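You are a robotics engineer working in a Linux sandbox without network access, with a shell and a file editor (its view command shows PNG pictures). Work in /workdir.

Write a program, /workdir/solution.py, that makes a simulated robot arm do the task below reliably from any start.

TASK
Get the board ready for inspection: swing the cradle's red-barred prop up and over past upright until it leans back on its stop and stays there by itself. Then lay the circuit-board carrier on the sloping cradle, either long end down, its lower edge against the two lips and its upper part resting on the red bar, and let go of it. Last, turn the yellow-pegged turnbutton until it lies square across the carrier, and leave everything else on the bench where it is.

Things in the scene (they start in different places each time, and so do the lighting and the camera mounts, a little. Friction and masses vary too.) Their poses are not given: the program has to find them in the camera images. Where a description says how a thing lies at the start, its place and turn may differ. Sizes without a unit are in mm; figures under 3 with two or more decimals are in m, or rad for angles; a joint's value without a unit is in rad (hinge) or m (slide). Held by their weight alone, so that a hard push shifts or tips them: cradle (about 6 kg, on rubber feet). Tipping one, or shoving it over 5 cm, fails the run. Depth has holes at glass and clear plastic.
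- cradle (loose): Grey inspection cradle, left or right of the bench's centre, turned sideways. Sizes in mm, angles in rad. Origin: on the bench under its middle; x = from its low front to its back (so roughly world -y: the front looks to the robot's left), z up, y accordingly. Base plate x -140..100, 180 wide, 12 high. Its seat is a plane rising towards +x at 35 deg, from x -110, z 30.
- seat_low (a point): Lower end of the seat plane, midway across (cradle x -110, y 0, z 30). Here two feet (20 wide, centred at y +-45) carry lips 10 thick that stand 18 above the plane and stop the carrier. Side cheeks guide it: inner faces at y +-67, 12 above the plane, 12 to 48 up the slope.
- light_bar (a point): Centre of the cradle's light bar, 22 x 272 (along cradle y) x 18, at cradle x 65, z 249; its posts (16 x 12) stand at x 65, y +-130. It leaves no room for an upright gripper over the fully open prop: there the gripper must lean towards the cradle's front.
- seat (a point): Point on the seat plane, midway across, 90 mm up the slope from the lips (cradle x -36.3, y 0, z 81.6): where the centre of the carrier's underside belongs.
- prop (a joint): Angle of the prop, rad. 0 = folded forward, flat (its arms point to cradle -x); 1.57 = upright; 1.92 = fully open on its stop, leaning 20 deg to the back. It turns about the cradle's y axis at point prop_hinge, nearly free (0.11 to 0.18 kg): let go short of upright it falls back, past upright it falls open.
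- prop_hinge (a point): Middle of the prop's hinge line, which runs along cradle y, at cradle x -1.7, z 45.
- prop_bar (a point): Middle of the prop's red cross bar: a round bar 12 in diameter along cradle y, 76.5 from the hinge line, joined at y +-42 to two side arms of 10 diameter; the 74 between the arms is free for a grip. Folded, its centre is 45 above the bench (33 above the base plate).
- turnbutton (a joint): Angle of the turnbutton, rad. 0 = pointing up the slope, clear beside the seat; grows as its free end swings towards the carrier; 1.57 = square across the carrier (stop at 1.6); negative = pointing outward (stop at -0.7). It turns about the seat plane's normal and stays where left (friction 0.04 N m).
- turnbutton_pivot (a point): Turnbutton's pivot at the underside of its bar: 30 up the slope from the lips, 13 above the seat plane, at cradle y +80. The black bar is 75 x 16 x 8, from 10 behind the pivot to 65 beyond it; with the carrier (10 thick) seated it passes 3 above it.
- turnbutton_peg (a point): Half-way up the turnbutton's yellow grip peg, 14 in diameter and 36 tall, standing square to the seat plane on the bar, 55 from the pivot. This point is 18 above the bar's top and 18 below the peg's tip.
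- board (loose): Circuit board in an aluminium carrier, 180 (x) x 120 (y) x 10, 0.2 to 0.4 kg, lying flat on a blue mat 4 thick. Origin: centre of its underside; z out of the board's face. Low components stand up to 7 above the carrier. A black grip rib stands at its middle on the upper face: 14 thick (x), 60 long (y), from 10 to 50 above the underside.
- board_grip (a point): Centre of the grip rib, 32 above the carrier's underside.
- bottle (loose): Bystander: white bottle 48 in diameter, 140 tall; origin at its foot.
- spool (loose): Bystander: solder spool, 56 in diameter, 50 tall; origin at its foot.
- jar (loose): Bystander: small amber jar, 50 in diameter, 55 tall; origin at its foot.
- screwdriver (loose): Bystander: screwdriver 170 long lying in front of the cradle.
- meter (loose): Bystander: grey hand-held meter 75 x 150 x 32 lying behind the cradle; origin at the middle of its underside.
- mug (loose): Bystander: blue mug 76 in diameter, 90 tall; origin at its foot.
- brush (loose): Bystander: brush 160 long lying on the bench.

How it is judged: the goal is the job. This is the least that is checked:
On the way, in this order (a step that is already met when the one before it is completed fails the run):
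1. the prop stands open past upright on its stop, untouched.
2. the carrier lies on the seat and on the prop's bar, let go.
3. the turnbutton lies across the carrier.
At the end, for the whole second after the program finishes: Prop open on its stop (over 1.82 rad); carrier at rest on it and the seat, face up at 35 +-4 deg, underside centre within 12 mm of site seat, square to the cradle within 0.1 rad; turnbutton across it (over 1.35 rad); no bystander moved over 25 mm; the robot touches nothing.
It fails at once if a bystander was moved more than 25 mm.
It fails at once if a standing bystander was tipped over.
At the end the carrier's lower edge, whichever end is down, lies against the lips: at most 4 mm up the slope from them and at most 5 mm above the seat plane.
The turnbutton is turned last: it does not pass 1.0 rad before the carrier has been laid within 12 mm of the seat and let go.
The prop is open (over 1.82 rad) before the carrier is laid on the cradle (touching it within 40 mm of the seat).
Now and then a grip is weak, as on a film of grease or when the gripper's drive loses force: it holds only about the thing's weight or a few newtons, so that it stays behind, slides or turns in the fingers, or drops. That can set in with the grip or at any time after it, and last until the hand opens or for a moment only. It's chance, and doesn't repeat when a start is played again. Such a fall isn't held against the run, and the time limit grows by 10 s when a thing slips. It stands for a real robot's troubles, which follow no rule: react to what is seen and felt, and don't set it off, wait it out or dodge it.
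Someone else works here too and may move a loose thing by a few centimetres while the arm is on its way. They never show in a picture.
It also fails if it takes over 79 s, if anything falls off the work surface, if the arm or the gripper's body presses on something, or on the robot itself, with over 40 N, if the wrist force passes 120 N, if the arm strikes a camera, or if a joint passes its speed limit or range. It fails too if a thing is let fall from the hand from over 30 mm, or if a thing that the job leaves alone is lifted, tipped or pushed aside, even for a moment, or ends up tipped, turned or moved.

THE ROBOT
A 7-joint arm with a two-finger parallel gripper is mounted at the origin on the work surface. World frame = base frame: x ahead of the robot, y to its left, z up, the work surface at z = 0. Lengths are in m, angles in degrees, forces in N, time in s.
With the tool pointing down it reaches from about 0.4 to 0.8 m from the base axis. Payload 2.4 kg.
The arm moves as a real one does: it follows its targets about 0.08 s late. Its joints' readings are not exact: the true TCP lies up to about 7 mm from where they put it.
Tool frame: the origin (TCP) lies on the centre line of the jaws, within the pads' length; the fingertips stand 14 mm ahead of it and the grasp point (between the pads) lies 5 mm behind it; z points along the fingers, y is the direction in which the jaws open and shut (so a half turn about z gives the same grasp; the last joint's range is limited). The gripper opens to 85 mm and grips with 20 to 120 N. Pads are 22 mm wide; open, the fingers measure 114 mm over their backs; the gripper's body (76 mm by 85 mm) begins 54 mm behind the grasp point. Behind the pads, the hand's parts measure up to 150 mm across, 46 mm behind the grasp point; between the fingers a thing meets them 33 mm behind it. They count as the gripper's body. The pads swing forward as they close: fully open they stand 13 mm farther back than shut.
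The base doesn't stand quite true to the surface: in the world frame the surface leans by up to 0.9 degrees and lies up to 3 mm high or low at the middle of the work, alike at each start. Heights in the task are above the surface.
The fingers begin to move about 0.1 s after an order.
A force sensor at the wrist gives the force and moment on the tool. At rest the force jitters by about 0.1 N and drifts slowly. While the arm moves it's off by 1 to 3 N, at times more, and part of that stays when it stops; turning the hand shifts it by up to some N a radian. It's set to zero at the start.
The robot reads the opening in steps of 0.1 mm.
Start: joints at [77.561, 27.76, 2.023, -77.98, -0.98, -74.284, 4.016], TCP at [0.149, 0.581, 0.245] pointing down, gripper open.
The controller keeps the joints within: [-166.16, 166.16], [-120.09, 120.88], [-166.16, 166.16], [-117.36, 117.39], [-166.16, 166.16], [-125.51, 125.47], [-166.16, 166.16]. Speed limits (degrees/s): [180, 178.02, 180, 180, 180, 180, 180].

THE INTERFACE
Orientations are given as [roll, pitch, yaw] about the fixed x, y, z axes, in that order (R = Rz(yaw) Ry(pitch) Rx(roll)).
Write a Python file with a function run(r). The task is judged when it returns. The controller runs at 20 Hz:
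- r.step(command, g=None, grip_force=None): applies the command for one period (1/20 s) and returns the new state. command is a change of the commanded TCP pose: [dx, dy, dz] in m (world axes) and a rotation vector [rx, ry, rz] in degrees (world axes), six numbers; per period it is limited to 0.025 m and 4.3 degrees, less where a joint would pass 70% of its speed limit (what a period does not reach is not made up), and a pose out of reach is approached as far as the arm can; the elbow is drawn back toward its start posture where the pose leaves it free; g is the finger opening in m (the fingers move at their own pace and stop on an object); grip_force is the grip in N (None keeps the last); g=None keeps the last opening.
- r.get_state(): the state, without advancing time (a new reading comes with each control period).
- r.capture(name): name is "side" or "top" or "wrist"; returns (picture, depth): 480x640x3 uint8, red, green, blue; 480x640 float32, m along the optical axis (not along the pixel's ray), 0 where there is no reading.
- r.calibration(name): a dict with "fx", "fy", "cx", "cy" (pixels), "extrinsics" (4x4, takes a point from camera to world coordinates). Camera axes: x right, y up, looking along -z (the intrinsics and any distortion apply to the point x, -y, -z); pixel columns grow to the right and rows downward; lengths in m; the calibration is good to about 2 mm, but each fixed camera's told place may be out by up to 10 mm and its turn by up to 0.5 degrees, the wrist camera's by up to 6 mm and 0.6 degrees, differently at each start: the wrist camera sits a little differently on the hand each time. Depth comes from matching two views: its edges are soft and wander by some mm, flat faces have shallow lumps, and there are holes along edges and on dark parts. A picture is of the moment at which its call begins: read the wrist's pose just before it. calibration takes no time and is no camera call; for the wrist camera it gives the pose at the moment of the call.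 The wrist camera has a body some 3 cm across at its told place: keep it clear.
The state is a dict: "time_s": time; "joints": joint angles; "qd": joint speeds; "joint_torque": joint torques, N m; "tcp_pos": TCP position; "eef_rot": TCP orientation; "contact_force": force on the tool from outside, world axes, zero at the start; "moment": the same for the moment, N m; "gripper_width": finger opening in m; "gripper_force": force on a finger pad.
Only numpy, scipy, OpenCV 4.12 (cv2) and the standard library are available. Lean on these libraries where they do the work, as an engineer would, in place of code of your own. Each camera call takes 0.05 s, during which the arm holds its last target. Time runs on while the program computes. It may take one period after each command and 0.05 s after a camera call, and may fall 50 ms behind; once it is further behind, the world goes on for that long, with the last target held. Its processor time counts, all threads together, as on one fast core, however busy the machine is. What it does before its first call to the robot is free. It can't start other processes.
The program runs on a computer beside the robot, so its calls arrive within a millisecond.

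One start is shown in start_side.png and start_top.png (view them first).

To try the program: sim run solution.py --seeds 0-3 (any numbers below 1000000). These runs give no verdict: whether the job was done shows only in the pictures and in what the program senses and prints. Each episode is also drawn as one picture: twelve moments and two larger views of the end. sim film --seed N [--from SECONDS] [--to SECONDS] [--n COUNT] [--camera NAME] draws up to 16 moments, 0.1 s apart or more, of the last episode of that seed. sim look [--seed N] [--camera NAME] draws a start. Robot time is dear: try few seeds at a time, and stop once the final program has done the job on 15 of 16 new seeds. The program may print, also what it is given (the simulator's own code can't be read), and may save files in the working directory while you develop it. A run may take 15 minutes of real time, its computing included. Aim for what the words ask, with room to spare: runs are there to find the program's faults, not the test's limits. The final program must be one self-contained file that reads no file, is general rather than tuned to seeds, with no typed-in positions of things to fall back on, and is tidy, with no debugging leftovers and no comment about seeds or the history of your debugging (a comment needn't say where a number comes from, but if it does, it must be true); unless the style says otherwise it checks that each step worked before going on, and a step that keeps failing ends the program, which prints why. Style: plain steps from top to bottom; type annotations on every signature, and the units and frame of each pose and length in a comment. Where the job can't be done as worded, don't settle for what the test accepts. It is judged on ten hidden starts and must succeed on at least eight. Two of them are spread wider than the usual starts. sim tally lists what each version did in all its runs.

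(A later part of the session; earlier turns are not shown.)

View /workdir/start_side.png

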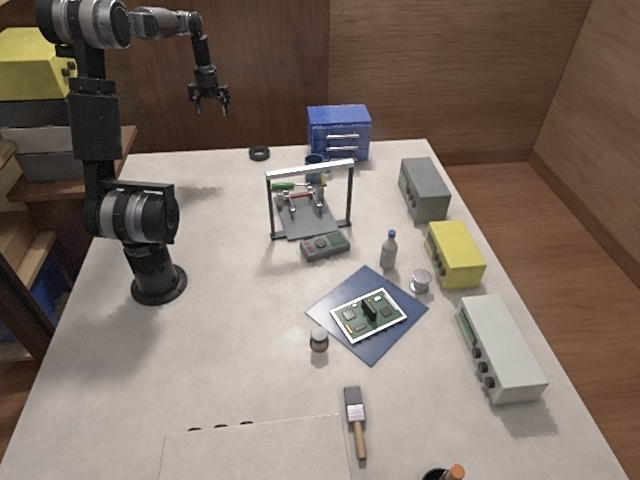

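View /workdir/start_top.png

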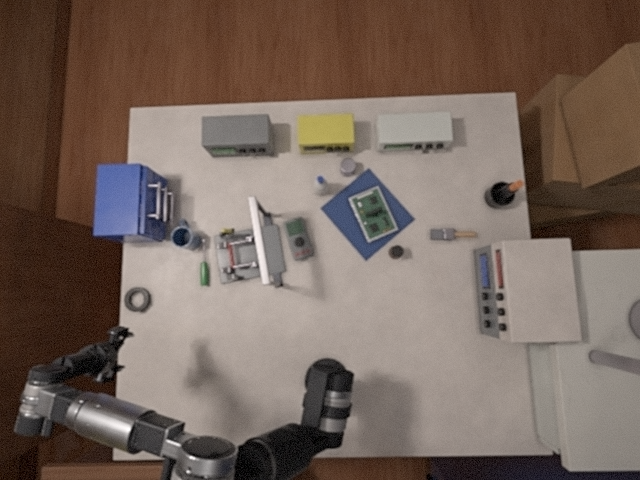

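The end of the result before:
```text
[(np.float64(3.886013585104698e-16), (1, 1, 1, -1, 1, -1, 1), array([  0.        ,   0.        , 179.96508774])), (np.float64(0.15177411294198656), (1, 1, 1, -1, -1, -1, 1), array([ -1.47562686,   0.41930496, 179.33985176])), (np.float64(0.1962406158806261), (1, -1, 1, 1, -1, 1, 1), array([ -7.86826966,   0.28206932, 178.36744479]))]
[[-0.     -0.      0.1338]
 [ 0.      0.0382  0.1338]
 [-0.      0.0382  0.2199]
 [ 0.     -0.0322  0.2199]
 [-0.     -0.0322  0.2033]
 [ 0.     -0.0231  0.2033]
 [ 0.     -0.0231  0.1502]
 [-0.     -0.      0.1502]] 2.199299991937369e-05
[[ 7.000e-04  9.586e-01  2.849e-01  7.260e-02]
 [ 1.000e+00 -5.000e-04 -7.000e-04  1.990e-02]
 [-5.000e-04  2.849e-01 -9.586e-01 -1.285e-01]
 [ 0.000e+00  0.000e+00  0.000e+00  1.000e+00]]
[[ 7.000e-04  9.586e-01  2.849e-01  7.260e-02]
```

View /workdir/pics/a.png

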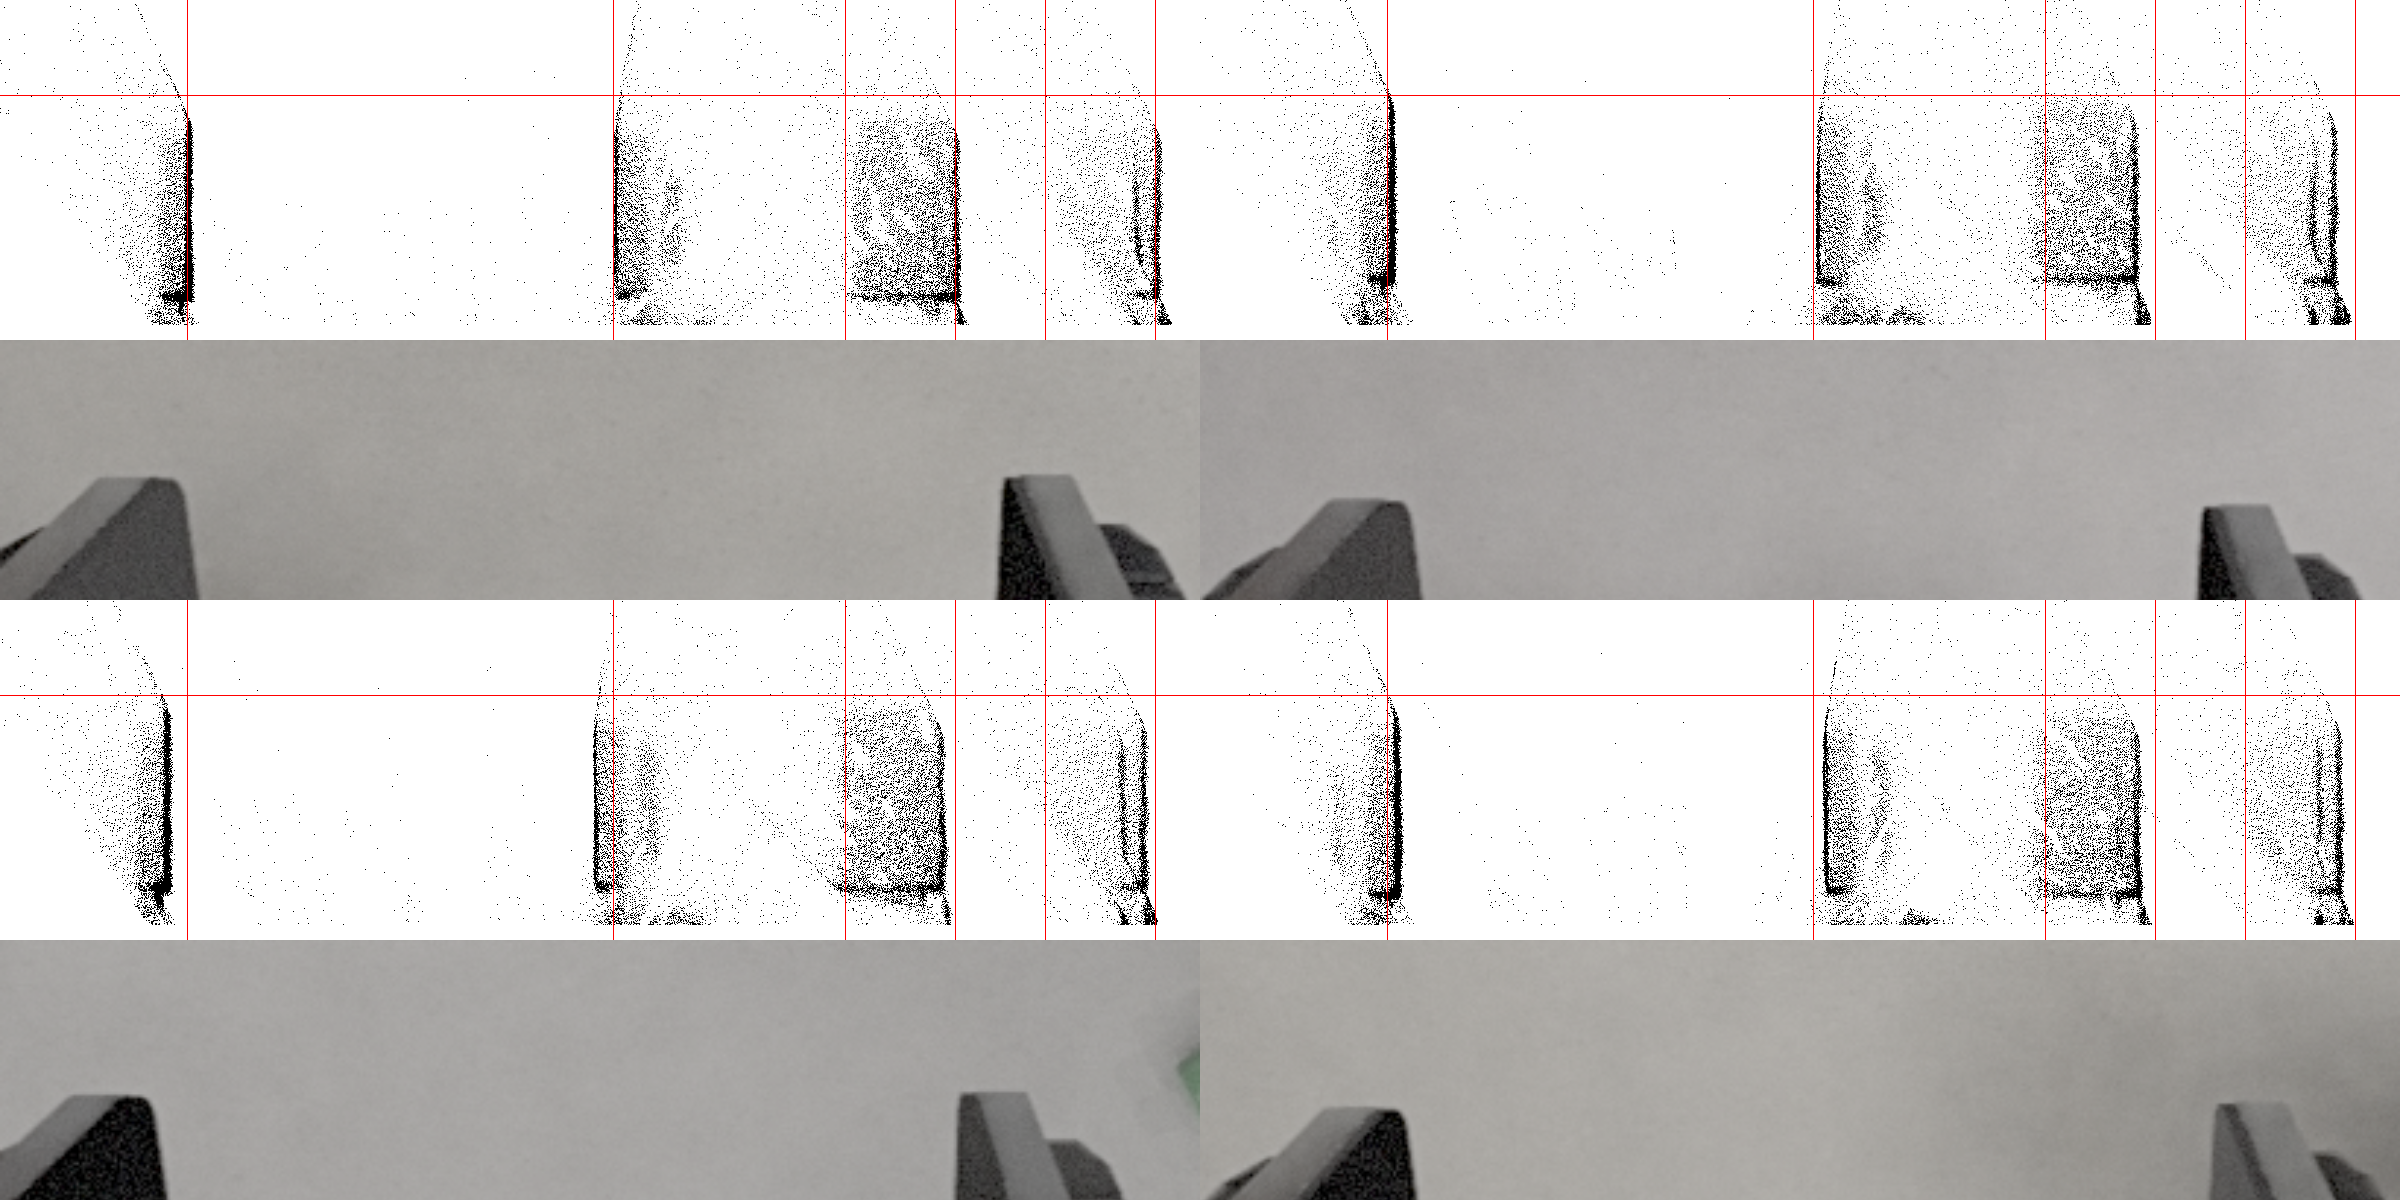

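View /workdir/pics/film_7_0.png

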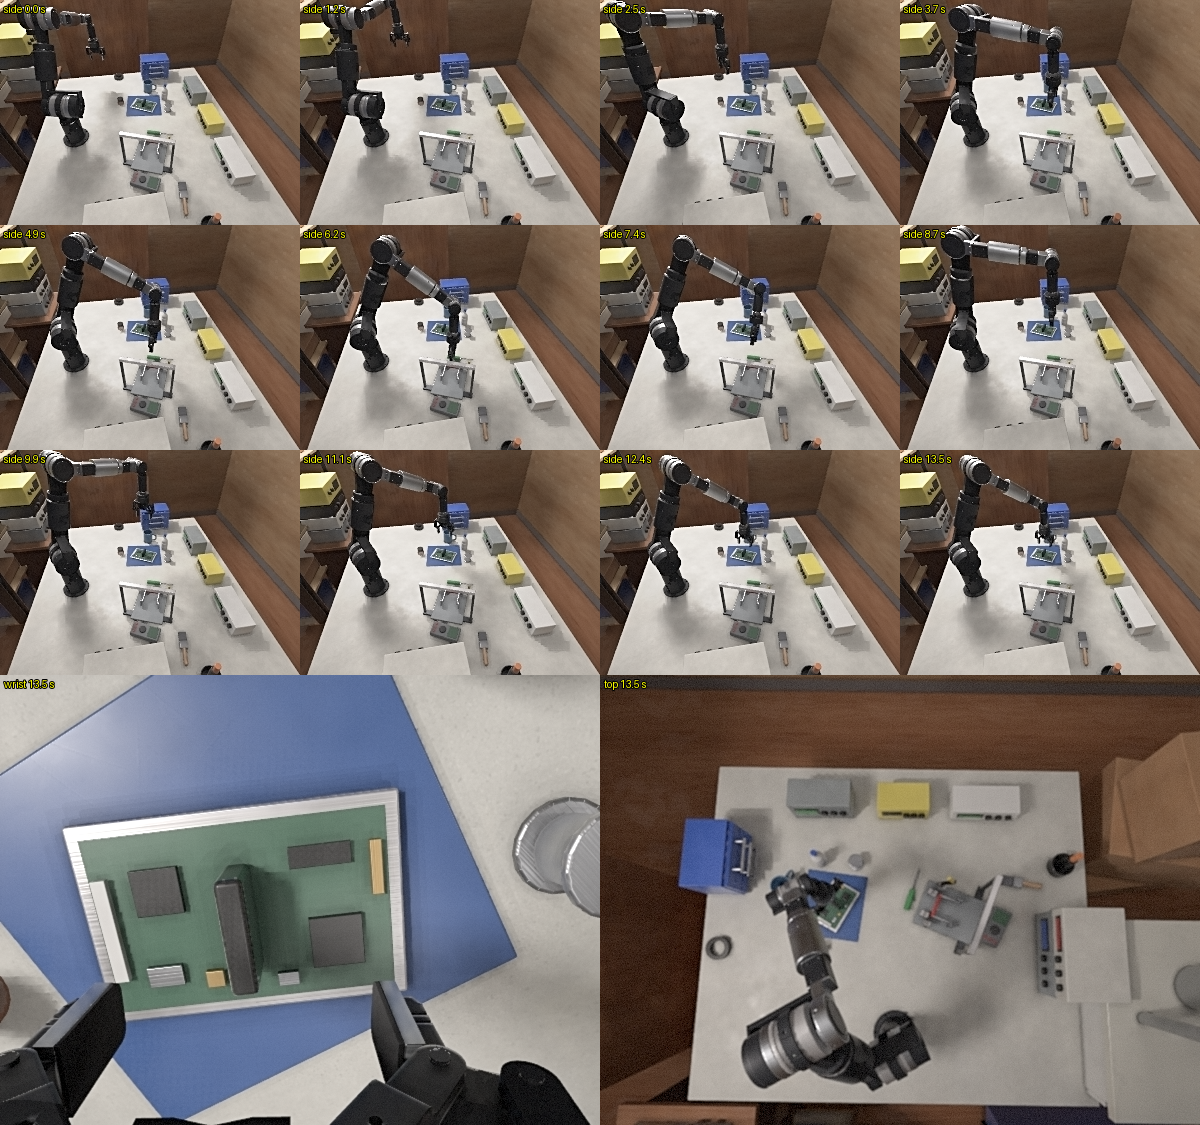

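```bash
cd /workdir; for s in $(seq 10 39); do sim look --seed $s --camera top >/dev/null; done; python3 -c "
import cv2,numpy as np
I=[cv2.resize(cv2.imread(f'pics/look_{s}.png')[130:400,150:490],None,fx=1.15,fy=1.15) if 0 else None for s in range(10,40)]
import glob,os
F=sorted(glob.glob('pics/look_*'),key=os.path.getmtime)[-30:]; print(F[:3])
I=[cv2.resize(cv2.imread(f)[130:400,150:490],None,fx=1.15,fy=1.15) for f in F]
cv2.imwrite('pics/a.png',np.vstack([np.hstack(I[i:i+5]) for i in range(0,30,5)]))"
```

View /workdir/pics/a.png

```text
['pics/look_4.png', 'pics/look_5.png', 'pics/look_6.png']
```

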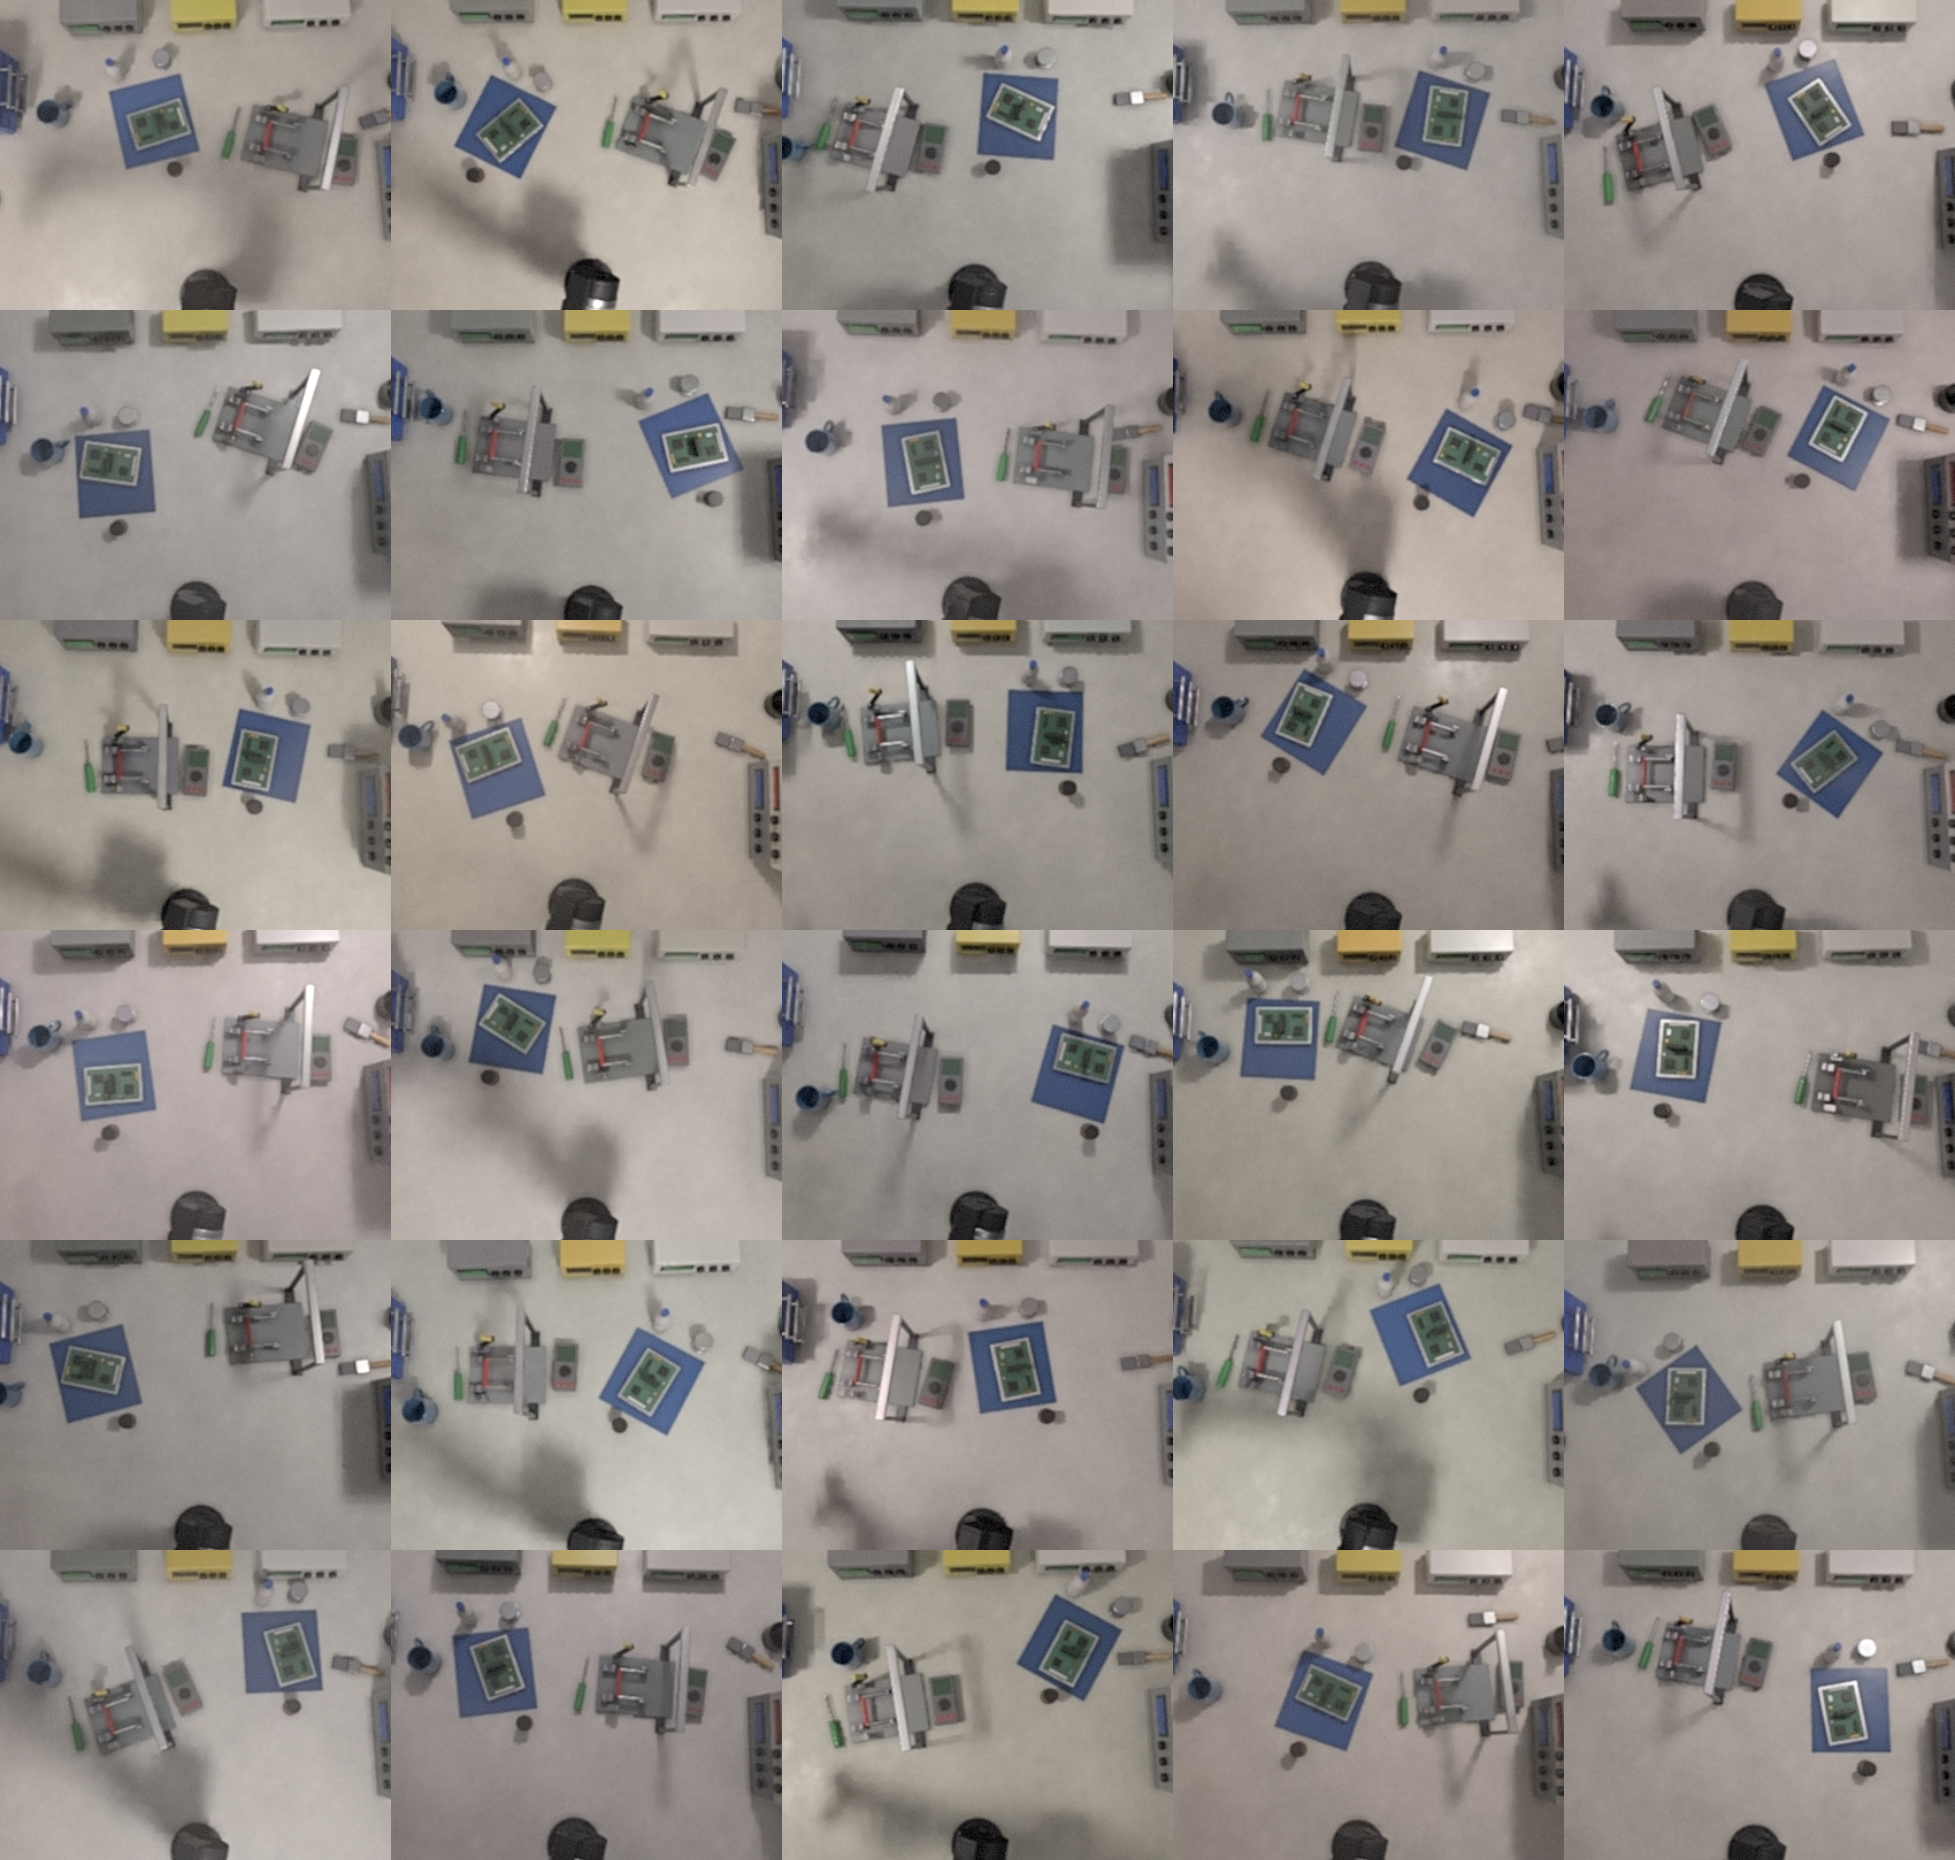

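```bash
cd /workdir; cat > solution.py <<'E'
"""Open the cradle's prop, lay the carrier on the cradle and turn the turnbutton across it.

Lengths are in m, angles in rad, forces in N and times in s unless a comment says otherwise.
A pose is a 4x4 matrix that takes points from a thing's own frame to the world frame, unless
a comment names another. The frames are:
  world    the robot's base frame, z up
  tool     origin at the TCP, z along the fingers, y along the jaws' travel, camera on the +x side
  cradle   origin on the bench under its middle, x from front to back, z up
  slope    origin at the lips on the seat plane, x up the slope, y as the cradle's, z its normal
  carrier  origin at the centre of its underside, x along its length, z out of its face
"""
from dataclasses import dataclass
from typing import Any, Callable, Optional, Sequence

import cv2
import numpy as np
from scipy.optimize import least_squares
from scipy.spatial.transform import Rotation

Array = np.ndarray


class StepFailed(Exception):
    """A step did not work; the message says why."""


# ---------------------------------------------------------------- poses

def shift(x: float = 0.0, y: float = 0.0, z: float = 0.0) -> Array:
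    """Pose that only translates, by (x, y, z) m."""
    pose = np.eye(4)
    pose[:3, 3] = x, y, z
    return pose


def turn(axis: str, angle: float) -> Array:
    """Pose that only rotates, by angle rad about the axis 'x', 'y' or 'z'."""
    pose = np.eye(4)
    pose[:3, :3] = Rotation.from_euler(axis, angle).as_matrix()
    return pose


def frame(origin: Array, x_hint: Array, z_axis: Array) -> Array:
    """Pose at origin (m) with the given unit z axis and its x axis as near x_hint as can be."""
    y_axis = np.cross(z_axis, x_hint)
    y_axis /= np.linalg.norm(y_axis)
    pose = shift(*origin)
    pose[:3, :3] = np.column_stack([np.cross(y_axis, z_axis), y_axis, z_axis])
    return pose


def relative(base: Array, pose: Array) -> Array:
    """A world pose expressed in the frame of base."""
    return np.linalg.inv(base) @ pose


def local(base: Array, points: Array) -> Array:
    """World points (m) expressed in the frame of base."""
    return (points - base[:3, 3]) @ base[:3, :3]


def difference(start: Array, end: Array) -> tuple[Array, Array]:
    """Translation (m) and rotation vector (rad) from start to end, in their parent's axes."""
    return end[:3, 3] - start[:3, 3], Rotation.from_matrix(end[:3, :3] @ start[:3, :3].T).as_rotvec()


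def agree(first: Array, second: Array, distance: float, angle: float) -> bool:
    """Whether two poses lie within distance m and angle rad of each other."""
    move, spin = difference(first, second)
    return bool(np.linalg.norm(move) < distance and np.linalg.norm(spin) < angle)


def blend(start: Array, end: Array, share: float) -> Array:
    """The pose a share (0 to 1) of the straight way from start to end."""
    move, spin = difference(start, end)
    pose = shift(*(start[:3, 3] + share * move))
    pose[:3, :3] = Rotation.from_rotvec(share * spin).as_matrix() @ start[:3, :3]
    return pose


# ---------------------------------------------------------------- dimensions

SEAT_ANGLE = np.radians(35)
SLOPE = shift(-0.110, 0, 0.030) @ turn("y", -SEAT_ANGLE)  # slope frame in the cradle frame
SEAT = SLOPE @ shift(x=0.090)                  # seated carrier in the cradle frame
PLATE = shift(-0.020, 0, 0.012)                # centre of the base plate's top, cradle frame
PLATE_HALF = np.array([0.120, 0.090])          # m, half sizes along cradle x and y
LIGHT_BAR = np.array([0.065, 0.0, 0.249])      # m, its centre in the cradle frame
LIGHT_BAR_LENGTH = 0.272                       # m, along cradle y
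CHEEK_Y = 0.067                                # m, the cheeks' inner faces along slope y
HINGE = np.array([-0.0017, 0.0, 0.045])        # m, middle of the prop's hinge, cradle frame
PROP_RADIUS = 0.0765                           # m, hinge to red bar
BAR_RADIUS = 0.006                             # m, of the red bar itself
PROP_STOP = 1.92                               # rad
PIVOT = np.array([0.030, 0.080])               # m, turnbutton's pivot, slope x and y
PEG_RADIUS = 0.055                             # m, pivot to peg
PEG_TOP = 0.057                                # m, slope z
CARRIER_HALF = np.array([0.090, 0.060])        # m, half sizes along carrier x and y
CARRIER_FACE = 0.0115                          # m, carrier z of the green board's face

PERIOD = 0.05                                  # s
GRASP_POINT = 0.005                            # m behind the TCP along tool z
PAD_SIDE = 0.011                               # m, tool x of the pads' faces towards the camera
PAD_REAR = -0.0365                             # m, tool z of the open pads' rear ends
SHOULDER = np.array([0.0, 0.0, 0.268])         # m, world frame
WRIST_LENGTH = 0.300                           # m from the wrist to the TCP along tool z
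MIN_REACH = 0.440                              # m from shoulder to wrist, elbow short of its limit
# Tool axes in the frame of a thing gripped from above, with the jaws along the thing's x.
FROM_ABOVE = turn("z", np.pi / 2) @ turn("x", np.pi)

OPEN = 0.085                                   # m, widest finger opening
EMPTY = 0.007                                  # m, fingers closer than this hold nothing
RIB_GRIP_HEIGHT = 0.034                        # m, carrier z of the TCP when gripping the rib
PEG_GRIP_HEIGHT = 0.050                        # m, slope z of the TCP around the peg
LOW_TRAVEL = 0.24                              # m, world z of the TCP that clears the bystanders
HIGH_TRAVEL = 0.34                             # m, world z of the TCP that clears the light bar
ATTEMPTS = 4


# ---------------------------------------------------------------- the robot

@dataclass
class View:
    """One picture with its geometry."""
    rgb: Array         # 480x640x3, scaled so that the bench is about grey
    points: Array      # 480x640x3, m, world frame, NaN where there is no depth
    camera: Array      # camera pose in the world frame
    projection: Array  # 3x4, world point (m) to homogeneous pixel
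    tool: Array        # tool pose in the world frame when the picture was taken


class Arm:
    """Smooth and force-guarded moves, the gripper and the cameras."""

    def __init__(self, robot: Any) -> None:
        self.robot = robot
        self.state = robot.get_state()
        self.target = self.pose()           # commanded tool pose, world frame
        self.camera_error = np.zeros(3)     # m, tool frame: wrist camera's told minus true place
        self.holding = False

    def pose(self) -> Array:
        """Measured tool pose in the world frame."""
        pose = shift(*self.state["tcp_pos"])
        pose[:3, :3] = Rotation.from_euler("xyz", self.state["eef_rot"], degrees=True).as_matrix()
        return pose

    def force(self) -> Array:
        """Force on the tool, N, world axes."""
        return np.array(self.state["contact_force"])

    def step(self, target: Array) -> None:
        """Command a nearby tool pose (world frame) for one period; notice a lost grip."""
        move, spin = difference(self.target, target)
        self.state = self.robot.step(np.r_[move, np.degrees(spin)])
        self.target = target
        if self.holding and self.state["gripper_width"] < EMPTY:
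            self.holding = False
            raise StepFailed("it slipped out of the fingers")

    def wait(self, seconds: float) -> None:
        for _ in range(round(seconds / PERIOD)):
            self.step(self.target)

    def settle(self) -> None:
        """Wait until the joints have all but stopped."""
        self.wait(0.1)
        for _ in range(10):
            if np.abs(self.state["qd"]).max() < 1.0:  # degrees/s
                break
            self.step(self.target)

    def glide(self, goal: Array, speed: float, limit: float) -> None:
        """Go straight to goal (world) at a mean speed in m/s; back off if it meets limit N."""
        start, rest = self.target, self.force()
        move, spin = difference(start, goal)
        seconds = max(np.linalg.norm(move) / speed, np.linalg.norm(spin) / 0.8,
                      np.sqrt(np.linalg.norm(move) / 0.3), 0.2)
        path = [start]
        for phase in np.linspace(0, np.pi, int(np.ceil(seconds / PERIOD)) + 1)[1:]:
            path.append(blend(start, goal, (1 - np.cos(phase)) / 2))
            self.step(path[-1])
            if np.linalg.norm(self.force() - rest) > limit:
                for pose in path[-2:-8:-1]:
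                    self.step(pose)
                self.settle()
                raise StepFailed("the hand met something on its way")
        self.settle()

    def move(self, goal: Array, speed: float = 0.28, limit: float = 20.0) -> None:
        """Glide to goal (world frame) and make up for what the controller left undone."""
        for _ in range(3):
            self.glide(goal, speed, limit)
            if agree(self.pose(), goal, 0.003, 0.01):
                return
            self.target = self.pose()
        if not agree(self.pose(), goal, 0.010, 0.04):
            raise StepFailed(f"the arm cannot reach {goal[:3, 3].round(3)}")

    def feel(self, direction: Array, distance: float, threshold: float) -> bool:
        """Creep up to distance m along a world direction; True once threshold N resists it."""
        stride = 0.0006  # m per period
        rest = self.force()
        for _ in range(int(distance / stride)):
            self.step(shift(*(stride * direction)) @ self.target)
            if (rest - self.force()) @ direction > threshold:
                break
        else:
            return False
        for _ in range(8):
            self.step(shift(*(-stride / 2 * direction)) @ self.target)
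            if (rest - self.force()) @ direction < threshold:
                break
        return True

    def fingers(self, opening: float, force: float = 20.0) -> float:
        """Drive the fingers towards an opening in m; returns the opening at which they stop."""
        self.holding = False
        self.state = self.robot.step(np.zeros(6), opening, force)
        widths = []
        while len(widths) < 5 or (abs(widths[-1] - widths[-3]) > 0.0003 and len(widths) < 40):
            self.step(self.target)
            widths.append(self.state["gripper_width"])
        return widths[-1]

    def order_fingers(self, opening: float) -> None:
        """Set the empty fingers going towards an opening in m, without waiting for them."""
        self.holding = False
        self.state = self.robot.step(np.zeros(6), opening)

    def grip(self, thickness: float, force: float) -> None:
        """Close with force N on a thing thickness m thick, and check that it is there."""
        width = self.fingers(0.0, force)
        if abs(width - thickness) > 0.004:
            raise StepFailed(f"the fingers closed to {width * 1000:.1f} mm")
        self.holding = True

    def look(self, name: str = "wrist") -> View:
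        """Take a picture with the named camera."""
        self.state = self.robot.get_state()
        tool, lens = self.pose(), self.robot.calibration(name)
        picture, depth = self.robot.capture(name)
        camera = np.array(lens["extrinsics"], float)
        if name == "wrist":
            camera[:3, 3] -= tool[:3, :3] @ self.camera_error
        intrinsics = np.array([[lens["fx"], 0, -lens["cx"]], [0, -lens["fy"], -lens["cy"]], [0, 0, -1]])
        depth = cv2.medianBlur(depth, 3)
        depth[depth == 0] = np.nan
        rows, columns = np.indices(depth.shape, dtype=np.float32)
        scaled = cv2.merge([columns * depth, rows * depth, depth])
        points = cv2.transform(scaled, np.c_[camera[:3, :3] @ np.linalg.inv(intrinsics), camera[:3, 3]])
        rgb = cv2.blur(picture, (3, 3)).astype(np.float32) + 1
        colours = rgb[::8, ::8].reshape(-1, 3)
        grey = colours[(np.ptp(colours, axis=1) < 0.2 * colours.max(axis=1)) & (colours[:, 1] > 60)]
        if len(grey):
            rgb /= np.median(grey / grey[:, 1:2], axis=0)
        return View(rgb, points, camera, intrinsics @ np.linalg.inv(camera)[:3], tool)


# ---------------------------------------------------------------- seeing

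def densest(values: Array, width: float) -> float:
    """Middle of the window, width m wide, that holds the most values (m)."""
    if len(values) < 30:
        raise StepFailed("too few depth readings")
    values = np.sort(values)
    ends = np.searchsorted(values, values + width)
    first = np.argmax(ends - np.arange(len(values)))
    return float(np.median(values[first:ends[first]]))


def wrist_camera_error(view: View) -> Array:
    """How far off (m, tool frame) the wrist camera sees the faces of the open finger pads."""
    points = local(view.tool, view.points[240:].reshape(-1, 3))
    x, y, z = points[(np.abs(points[:, 0]) < 0.02) & (np.abs(points[:, 2] + 0.022) < 0.024)].T
    middle = np.abs(z + 0.020) < 0.010
    side = densest(x[middle], 0.001)
    inner = middle & (x < side - 0.002)
    centre = (densest(y[inner & (y < 0)], 0.001) + densest(y[inner & (y > 0)], 0.001)) / 2
    rear = densest(z[(x < side - 0.002) & (np.abs(np.abs(y - centre) - 0.0465) < 0.002)], 0.001)
    error = np.array([side - PAD_SIDE, centre, rear - PAD_REAR])
    if np.abs(error).max() > 0.009:
        raise StepFailed("the finger pads are not where the wrist camera should see them")
    return error


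def blobs(view: View, mask: Array, gap: int) -> list[Array]:
    """World points (m) of the mask's patches, largest first, bridging gaps of gap pixels."""
    mask = mask & np.isfinite(view.points[..., 2])
    joined = cv2.morphologyEx(mask.astype(np.uint8), cv2.MORPH_CLOSE, np.ones((gap, gap), np.uint8))
    _, labels, stats, _ = cv2.connectedComponentsWithStats(joined)
    areas = stats[1:, cv2.CC_STAT_AREA]
    return [view.points[mask & (labels == i + 1)] for i in np.argsort(-areas)[:4] if areas[i] > 80]


def fit_plane(points: Array, tolerance: float) -> tuple[Array, Array]:
    """Frame (world; x along the greatest spread, z up) of the plane that most points lie
    within tolerance m of, and those points."""
    points = points[::1 + len(points) // 3000].astype(float)
    kept = points
    for _ in range(5):
        centre = kept.mean(axis=0)
        axes = np.linalg.svd(kept - centre, full_matrices=False)[2]
        distance = np.abs((points - centre) @ axes[2])
        kept = points[distance < max(tolerance, 2 * np.median(distance))]
    return frame(centre, axes[0], axes[2] * np.sign(axes[2, 2])), kept


def box(base: Array, points: Array) -> tuple[Array, float, float]:
    """Smallest rectangle round world points in base's xy plane: its world pose (x along its
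    length), its length and its width in m."""
    centre, (length, width), degrees = cv2.minAreaRect(local(base, points)[:, :2].astype(np.float32))
    if length < width:
        length, width, degrees = width, length, degrees + 90
    return base @ shift(*centre) @ turn("z", np.radians(degrees)), length, width


def fit_outline(view: View, guess: Array, half: Array) -> tuple[Array, int]:
    """Slide and turn guess (world pose of a raised rectangular face with half sizes in m) in its
    own plane onto the depth steps round that face. Also returns the mm of edge that fit."""
    cell, reach = 0.001, 200  # m per cell, and cells either side of guess, of the height map
    to_pixels = view.projection @ guess[:, [0, 1, 3]] @ np.array(
        [[cell, 0, -cell * reach], [0, cell, -cell * reach], [0, 0, 1]])
    height = cv2.transform(view.points, np.linalg.inv(guess)[2:3])
    height = cv2.warpPerspective(height, to_pixels, (2 * reach, 2 * reach), borderValue=np.nan,
                                 flags=cv2.INTER_NEAREST | cv2.WARP_INVERSE_MAP)

    def near(mask: Array, cells: int) -> Array:
        return cv2.dilate(mask.astype(np.uint8), np.ones((2 * cells + 1,) * 2, np.uint8)) > 0

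    solid, below = height > -0.006, height <= -0.006
    edge = (solid & near(~solid, 1) & near(below, 2)
            & near(np.abs(height) < 0.003, 3) & ~near(height > 0.004, 3))
    rows, columns = np.nonzero(edge)
    if len(rows) < 60:
        return guess, 0
    spots = (np.c_[columns, rows] - reach) * cell
    fall = cv2.GaussianBlur(below.astype(np.float32) - solid, (0, 0), 3)
    outward = np.c_[cv2.Sobel(fall, -1, 1, 0)[edge], cv2.Sobel(fall, -1, 0, 1)[edge]]
    axis = np.argmax(np.abs(outward), axis=1)
    index = np.arange(len(spots))
    side = np.sign(outward[index, axis])

    def misfit(place: Array) -> Array:
        """Distance (m) of each edge cell from its side of the rectangle at place (m, m, rad)."""
        cos, sin = np.cos(place[2]), np.sin(place[2])
        turned = (spots - place[:2]) @ np.array([[cos, -sin], [sin, cos]])
        return side * turned[index, axis] - half[axis] + cell / 2

    place = np.zeros(3)
    for scale in (0.020, 0.005, 0.0015):  # m
        place = least_squares(misfit, place, loss="cauchy", f_scale=scale, x_scale=[1, 1, 10],
                              max_nfev=20).x
    fits = np.bincount(axis[np.abs(misfit(place)) < 0.0025], minlength=2)
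    return guess @ shift(*place[:2]) @ turn("z", place[2]), int(fits.sum()) if fits.min() > 25 else 0


def spot_cradle(view: View) -> Array:
    """Rough world pose of the cradle, from its light bar in a fixed camera's view."""
    for points in blobs(view, np.abs(view.points[..., 2] - LIGHT_BAR[2]) < 0.03, 3):
        bar, length, width = box(np.eye(4), points)
        if abs(length - LIGHT_BAR_LENGTH) < 0.04 and width < 0.06:
            back = bar[:3, 1] * -np.sign(bar[1, 1])  # the front looks to the robot's left
            return frame(bar[:3, 3], back, bar[:3, 2]) @ shift(x=-LIGHT_BAR[0])
    raise StepFailed("the cradle's light bar is not to be seen")


def measure_cradle(view: View, guess: Array) -> Array:
    """World pose of the cradle, from its base plate in a wrist view and a rough world pose."""
    plate = guess @ PLATE
    points = view.points[::3, ::3].reshape(-1, 3)
    inside = local(plate, points)
    over = np.all(np.abs(inside) < [*PLATE_HALF, 0.025], axis=1)
    level = densest(inside[over, 2], 0.004)
    plane, _ = fit_plane(points[over & (np.abs(inside[:, 2] - level) < 0.004)], 0.001)
    plate = frame(plate[:3, 3], plate[:3, 0], plane[:3, 2])
    plate = plate @ shift(z=local(plate, plane[:3, 3])[2])
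    plate, edge = fit_outline(view, plate, PLATE_HALF)
    if edge < 120:
        raise StepFailed("the cradle's base plate is not to be seen")
    return plate @ np.linalg.inv(PLATE)


def spot_carrier(view: View) -> Array:
    """Rough world pose of the carrier, from its green board in any view."""
    red, green, blue = cv2.split(view.rgb)
    for points in blobs(view, (green > 1.15 * red) & (green > 1.06 * blue), 9):
        plane, flat = fit_plane(points, 0.001)
        board, length, width = box(plane, flat)
        if 0.10 < length < 0.22 and 0.05 < width < 0.15 and board[2, 2] > 0.5:
            return board @ shift(z=-CARRIER_FACE)
    raise StepFailed("the carrier's face is not to be seen")


def measure_carrier(view: View, along: Array) -> Array:
    """World pose of the carrier in a wrist view, its x axis on the side of the world vector along."""
    face = spot_carrier(view) @ shift(z=CARRIER_FACE)
    fits = [fit_outline(view, face @ turn("z", angle), CARRIER_HALF) for angle in (0, np.pi / 2)]
    face, edge = max(fits, key=lambda fit: fit[1])
    if edge < 150:
        raise StepFailed("the carrier's outline is not to be seen")
    return face @ turn("z", np.pi * (face[:3, 0] @ along < 0)) @ shift(z=-CARRIER_FACE)


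def measure_prop(view: View, cradle: Array) -> float:
    """The prop's angle in rad, from its red bar in a wrist view."""
    red, green, blue = cv2.split(view.rgb)
    points = view.points[(red > 1.5 * green) & (red > 1.5 * blue)]
    rays = points - view.camera[:3, 3]
    centres = points + 0.8 * BAR_RADIUS * rays / np.linalg.norm(rays, axis=1, keepdims=True)
    x, y, z = (local(cradle, centres) - HINGE).T
    on_arc = (np.abs(np.hypot(x, z) - PROP_RADIUS) < 0.008) & (np.abs(y) < 0.035)
    if on_arc.sum() < 100:
        raise StepFailed("the prop's red bar is not to be seen")
    return float(np.median(np.arctan2(z, -x)[on_arc]))


def measure_turnbutton(view: View, cradle: Array) -> float:
    """The turnbutton's angle in rad, from the tip of its yellow peg in a wrist view."""
    red, green, blue = cv2.split(view.rgb)
    points = local(cradle @ SLOPE, view.points[(red > 1.25 * blue) & (green > 1.2 * blue)])
    x, y = (points[:, :2] - PIVOT).T
    tip = (np.abs(np.hypot(x, y) - PEG_RADIUS) < 0.012) & (np.abs(points[:, 2] - PEG_TOP) < 0.005)
    if tip.sum() < 60:
        raise StepFailed("the turnbutton's yellow peg is not to be seen")
    return float(np.arctan2(-y[tip].mean(), x[tip].mean()))
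E
cat > dev/off.py <<'E'
import sys; sys.path.insert(0,'/workdir')
from solution import *
import pickle,glob,time
np.set_printoptions(precision=1,suppress=True,linewidth=150)
class Fake:
    def __init__(s,c): s.c=c
    def get_state(s): return s.c[2]
    def calibration(s,n): return s.c[3]
    def capture(s,n): return s.c[4],s.c[5].copy()
def view(c,err=np.zeros(3)):
    a=Arm(Fake(c)); a.camera_error=err; return a.look(c[1])
def fmt(T): return f"{T[:3,3]*1e3} {Rotation.from_matrix(T[:3,:3]).as_euler('xyz',degrees=True)}"
E
cat > dev/t1.py <<'E'
from off import *
import solution
fo=solution.fit_outline
def f2(*a):
    o=fo(*a); print('   edge',o[1],end=''); return o
solution.fit_outline=f2
for f in sorted(glob.glob('../data/ex_*')):
    L=pickle.load(open(f,'rb')); C=L['c']
    err=wrist_camera_error(view(C[0])); print('err',err*1e3)
    v=view(C[2]); g=spot_cradle(v); print(fmt(g), fmt(spot_carrier(v)), fmt(spot_carrier(view(C[1]))))
    for c in C[3:]:
        if c[1]!='wrist': continue
        t=time.process_time(); v=view(c,err); t1=time.process_time()
        if 'board' in c[0]: print(c[0],fmt(measure_carrier(v,np.array([0,1,0]))),wrist_camera_error(view(c))*1e3,end='')
        else:
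            cr=measure_cradle(v,g); print(c[0],fmt(cr),round(measure_prop(v,cr),3),round(measure_turnbutton(v,cr),3),end='')
        print(' t',round(t1-t,3),round(time.process_time()-t1,3))
E
cd dev; python3 t1.py
```

```text
err [-2.5 -3.7 -1.4]
[397.9 291.7   0. ] [  0.    0.  -70.9] [514.3 -94.8  -8.9] [   0.    -0.4 -170.1] [ 519.5 -112.8   -3.1] [  -0.7   -0.4 -168.3]
   edge 731high [402.3 285.8  -3.3] [ -0.4   0.5 -70.3] -0.005 0.117 t 0.03 0.049
   edge 727mid [403.9 285.6  -3.2] [ -0.4   0.5 -70.4] 0.005 0.135 t 0.029 0.051
   edge 596low [404.1 285.8  -3.1] [ -0.4   0.5 -70.5] 0.008 0.127 t 0.029 0.049
   edge 667lean [403.  284.9  -3.5] [ -0.5   0.5 -70.6] 0.005 0.132 t 0.025 0.015
   edge 695   edge 362board [520.4 -99.6  -1.2] [ 0.8 -0.  10.3] [-2.6 -3.7 -1.2] t 0.006 0.06
   edge 632   edge 350boardlow [ 520.9 -100.3   -1.2] [ 0.8 -0.1 10.1] [-2.6 -3.7 -1.2] t 0.018 0.121
err [-3.3  2.3 -2.5]
[ 903.8 -917.8    0. ] [  0.    0.  -91.7] [477.9 237.8  12.7] [ -1.   -0.4 149.3] [467.7 233.1   1.8] [ -4.1  -0.7 150.6]
Traceback (most recent call last):
  File "/workdir/dev/t1.py", line 16, in <module>
    cr=measure_cradle(v,g); print(c[0],fmt(cr),round(measure_prop(v,cr),3),round(measure_turnbutton(v,cr),3),end='')
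  File "/workdir/solution.py", line 374, in measure_cradle
    level = densest(inside[over, 2], 0.004)
  File "/workdir/solution.py", line 265, in densest
    raise StepFailed("too few depth readings")
solution.StepFailed: too few depth readings
```

```bash
cd /workdir; python3 - <<'E'
s=open('solution.py').read()
s=s.replace('''    """World points (m) of the mask's patches, largest first, bridging gaps of gap pixels."""
    mask = mask & np.isfinite(view.points[..., 2])
''','''    """World points (m) of the mask's patches within the arm's reach, largest first, bridging
    gaps of gap pixels."""
    x, y, _ = cv2.split(view.points)
    mask = mask & (x > 0.15) & (x * x + y * y < 0.85 ** 2)
''')
s=s.replace("if 0.10 < length < 0.22 and","if 0.125 < length < 0.22 and")
s=s.replace('''    face = spot_carrier(view) @ shift(z=CARRIER_FACE)
    fits = [fit_outline(view, face @ turn("z", angle), CARRIER_HALF) for angle in (0, np.pi / 2)]
    face, edge = max(fits, key=lambda fit: fit[1])
''','''    face, edge = fit_outline(view, spot_carrier(view) @ shift(z=CARRIER_FACE), CARRIER_HALF)
''')
s=s.replace("Array = np.ndarray\n","Array = np.ndarray\ncv2.setNumThreads(1)\n")
open('solution.py','w').write(s)
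E
cd dev; cat >> t1.py <<'E'
    # height of PCB vs frame vs mat
    v=view(C[-1],err); T=measure_carrier(v,np.array([0,1,0])); P=local(T,v.points.reshape(-1,3))*1e3
    print('frame',np.nanmedian(P[(abs(P[:,0])<70)&(abs(abs(P[:,1])-56)<1),2]),'mat',np.nanmedian(P[(abs(P[:,0])<70)&(abs(abs(P[:,1])-72)<2),2]),'rib',np.nanmedian(P[(P[:,2]>47)&(P[:,2]<55)&(abs(P[:,0])<20)],axis=0))
    v=view(C[4],err)
    for d in [(0.04,0,0),(0,.04,.2),(-.04,-.04,-.2),(.03,-.04,.3)]:
        print(fmt(measure_cradle(v,g@shift(d[0],d[1])@turn('z',d[2]))))
E
OMP_NUM_THREADS=1 python3 t1.py
```

```text
err [-2.5 -3.7 -1.4]
[397.9 291.7   0. ] [  0.    0.  -70.9] [514.3 -94.8  -8.9] [   0.    -0.4 -170.1] [ 519.5 -112.8   -3.1] [  -0.7   -0.4 -168.3]
   edge 731high [402.3 285.8  -3.3] [ -0.4   0.5 -70.3] -0.005 0.117 t 0.005 0.012
   edge 727mid [403.9 285.6  -3.2] [ -0.4   0.5 -70.4] 0.005 0.135 t 0.004 0.012
   edge 596low [404.1 285.8  -3.1] [ -0.4   0.5 -70.5] 0.008 0.127 t 0.005 0.012
   edge 667lean [403.  284.9  -3.5] [ -0.5   0.5 -70.6] 0.005 0.132 t 0.004 0.012
   edge 695board [520.4 -99.6  -1.2] [ 0.8 -0.  10.3] [-2.6 -3.7 -1.2] t 0.004 0.017
   edge 632boardlow [ 520.9 -100.3   -1.2] [ 0.8 -0.1 10.1] [-2.6 -3.7 -1.2] t 0.004 0.019
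   edge 632frame 10.010698616624438 mat 0.05636583481639188 rib [-0.6 -1.7 49.9]
   edge 725[403.9 285.5  -3.2] [ -0.4   0.6 -70.4]
   edge 767[403.9 285.5  -3.3] [ -0.4   0.5 -70.4]
   edge 776[403.8 285.6  -3.2] [ -0.4   0.5 -70.5]
   edge 795[403.9 285.5  -3.2] [ -0.4   0.5 -70.3]
err [-3.3  2.3 -2.5]
[ 445.9 -224.7    0. ] [   0.     0.  -112.6] [477.9 237.8  12.7] [ -1.   -0.4 149.3] [467.7 233.1   1.8] [ -4.1  -0.7 150.6]
   edge 737high [ 446.5 -214.5   -7. ] [  -0.5    1.1 -110. ] 0.003 -0.313 t 0.004 0.013
   edge 747mid [ 446.  -216.4   -6.9] [  -0.6    1.  -110.4] 0.007 -0.298 t 0.004 0.012
   edge 620low [ 445.9 -216.9   -6.8] [  -0.6    1.  -110.5] 0.008 -0.261 t 0.004 0.013
   edge 676lean [ 444.6 -216.7   -7.2] [  -0.7    0.9 -110.7] 0.004 -0.301 t 0.004 0.012
   edge 691board [468.4 246.3   0.9] [ -0.2  -1.  151. ] [-3.4  2.3 -2.4] t 0.004 0.017
   edge 601boardlow [469.1 246.2   0.9] [ -0.1  -1.  150.5] [-3.4  2.3 -2.4] t 0.004 0.017
   edge 601frame 9.984181729904401 mat 0.04763582714312994 rib [-0.9 -2.7 49.8]
   edge 747[ 446.  -216.4   -6.9] [  -0.6    1.  -110.4]
   edge 767[ 446.  -216.4   -6.9] [  -0.6    1.  -110.4]
   edge 781[ 445.9 -216.3   -6.9] [  -0.6    1.  -110.4]
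   edge 812[ 445.9 -216.4   -6.9] [  -0.5    1.  -110.4]
err [-4.1  1.1  0.4]
Traceback (most recent call last):
  File "/workdir/dev/t1.py", line 10, in <module>
    v=view(C[2]); g=spot_cradle(v); print(fmt(g), fmt(spot_carrier(v)), fmt(spot_carrier(view(C[1]))))
                                                                            ~~~~~~~~~~~~^^^^^^^^^^^^
  File "/workdir/solution.py", line 395, in spot_carrier
    raise StepFailed("the carrier's face is not to be seen")
solution.StepFailed: the carrier's face is not to be seen
```

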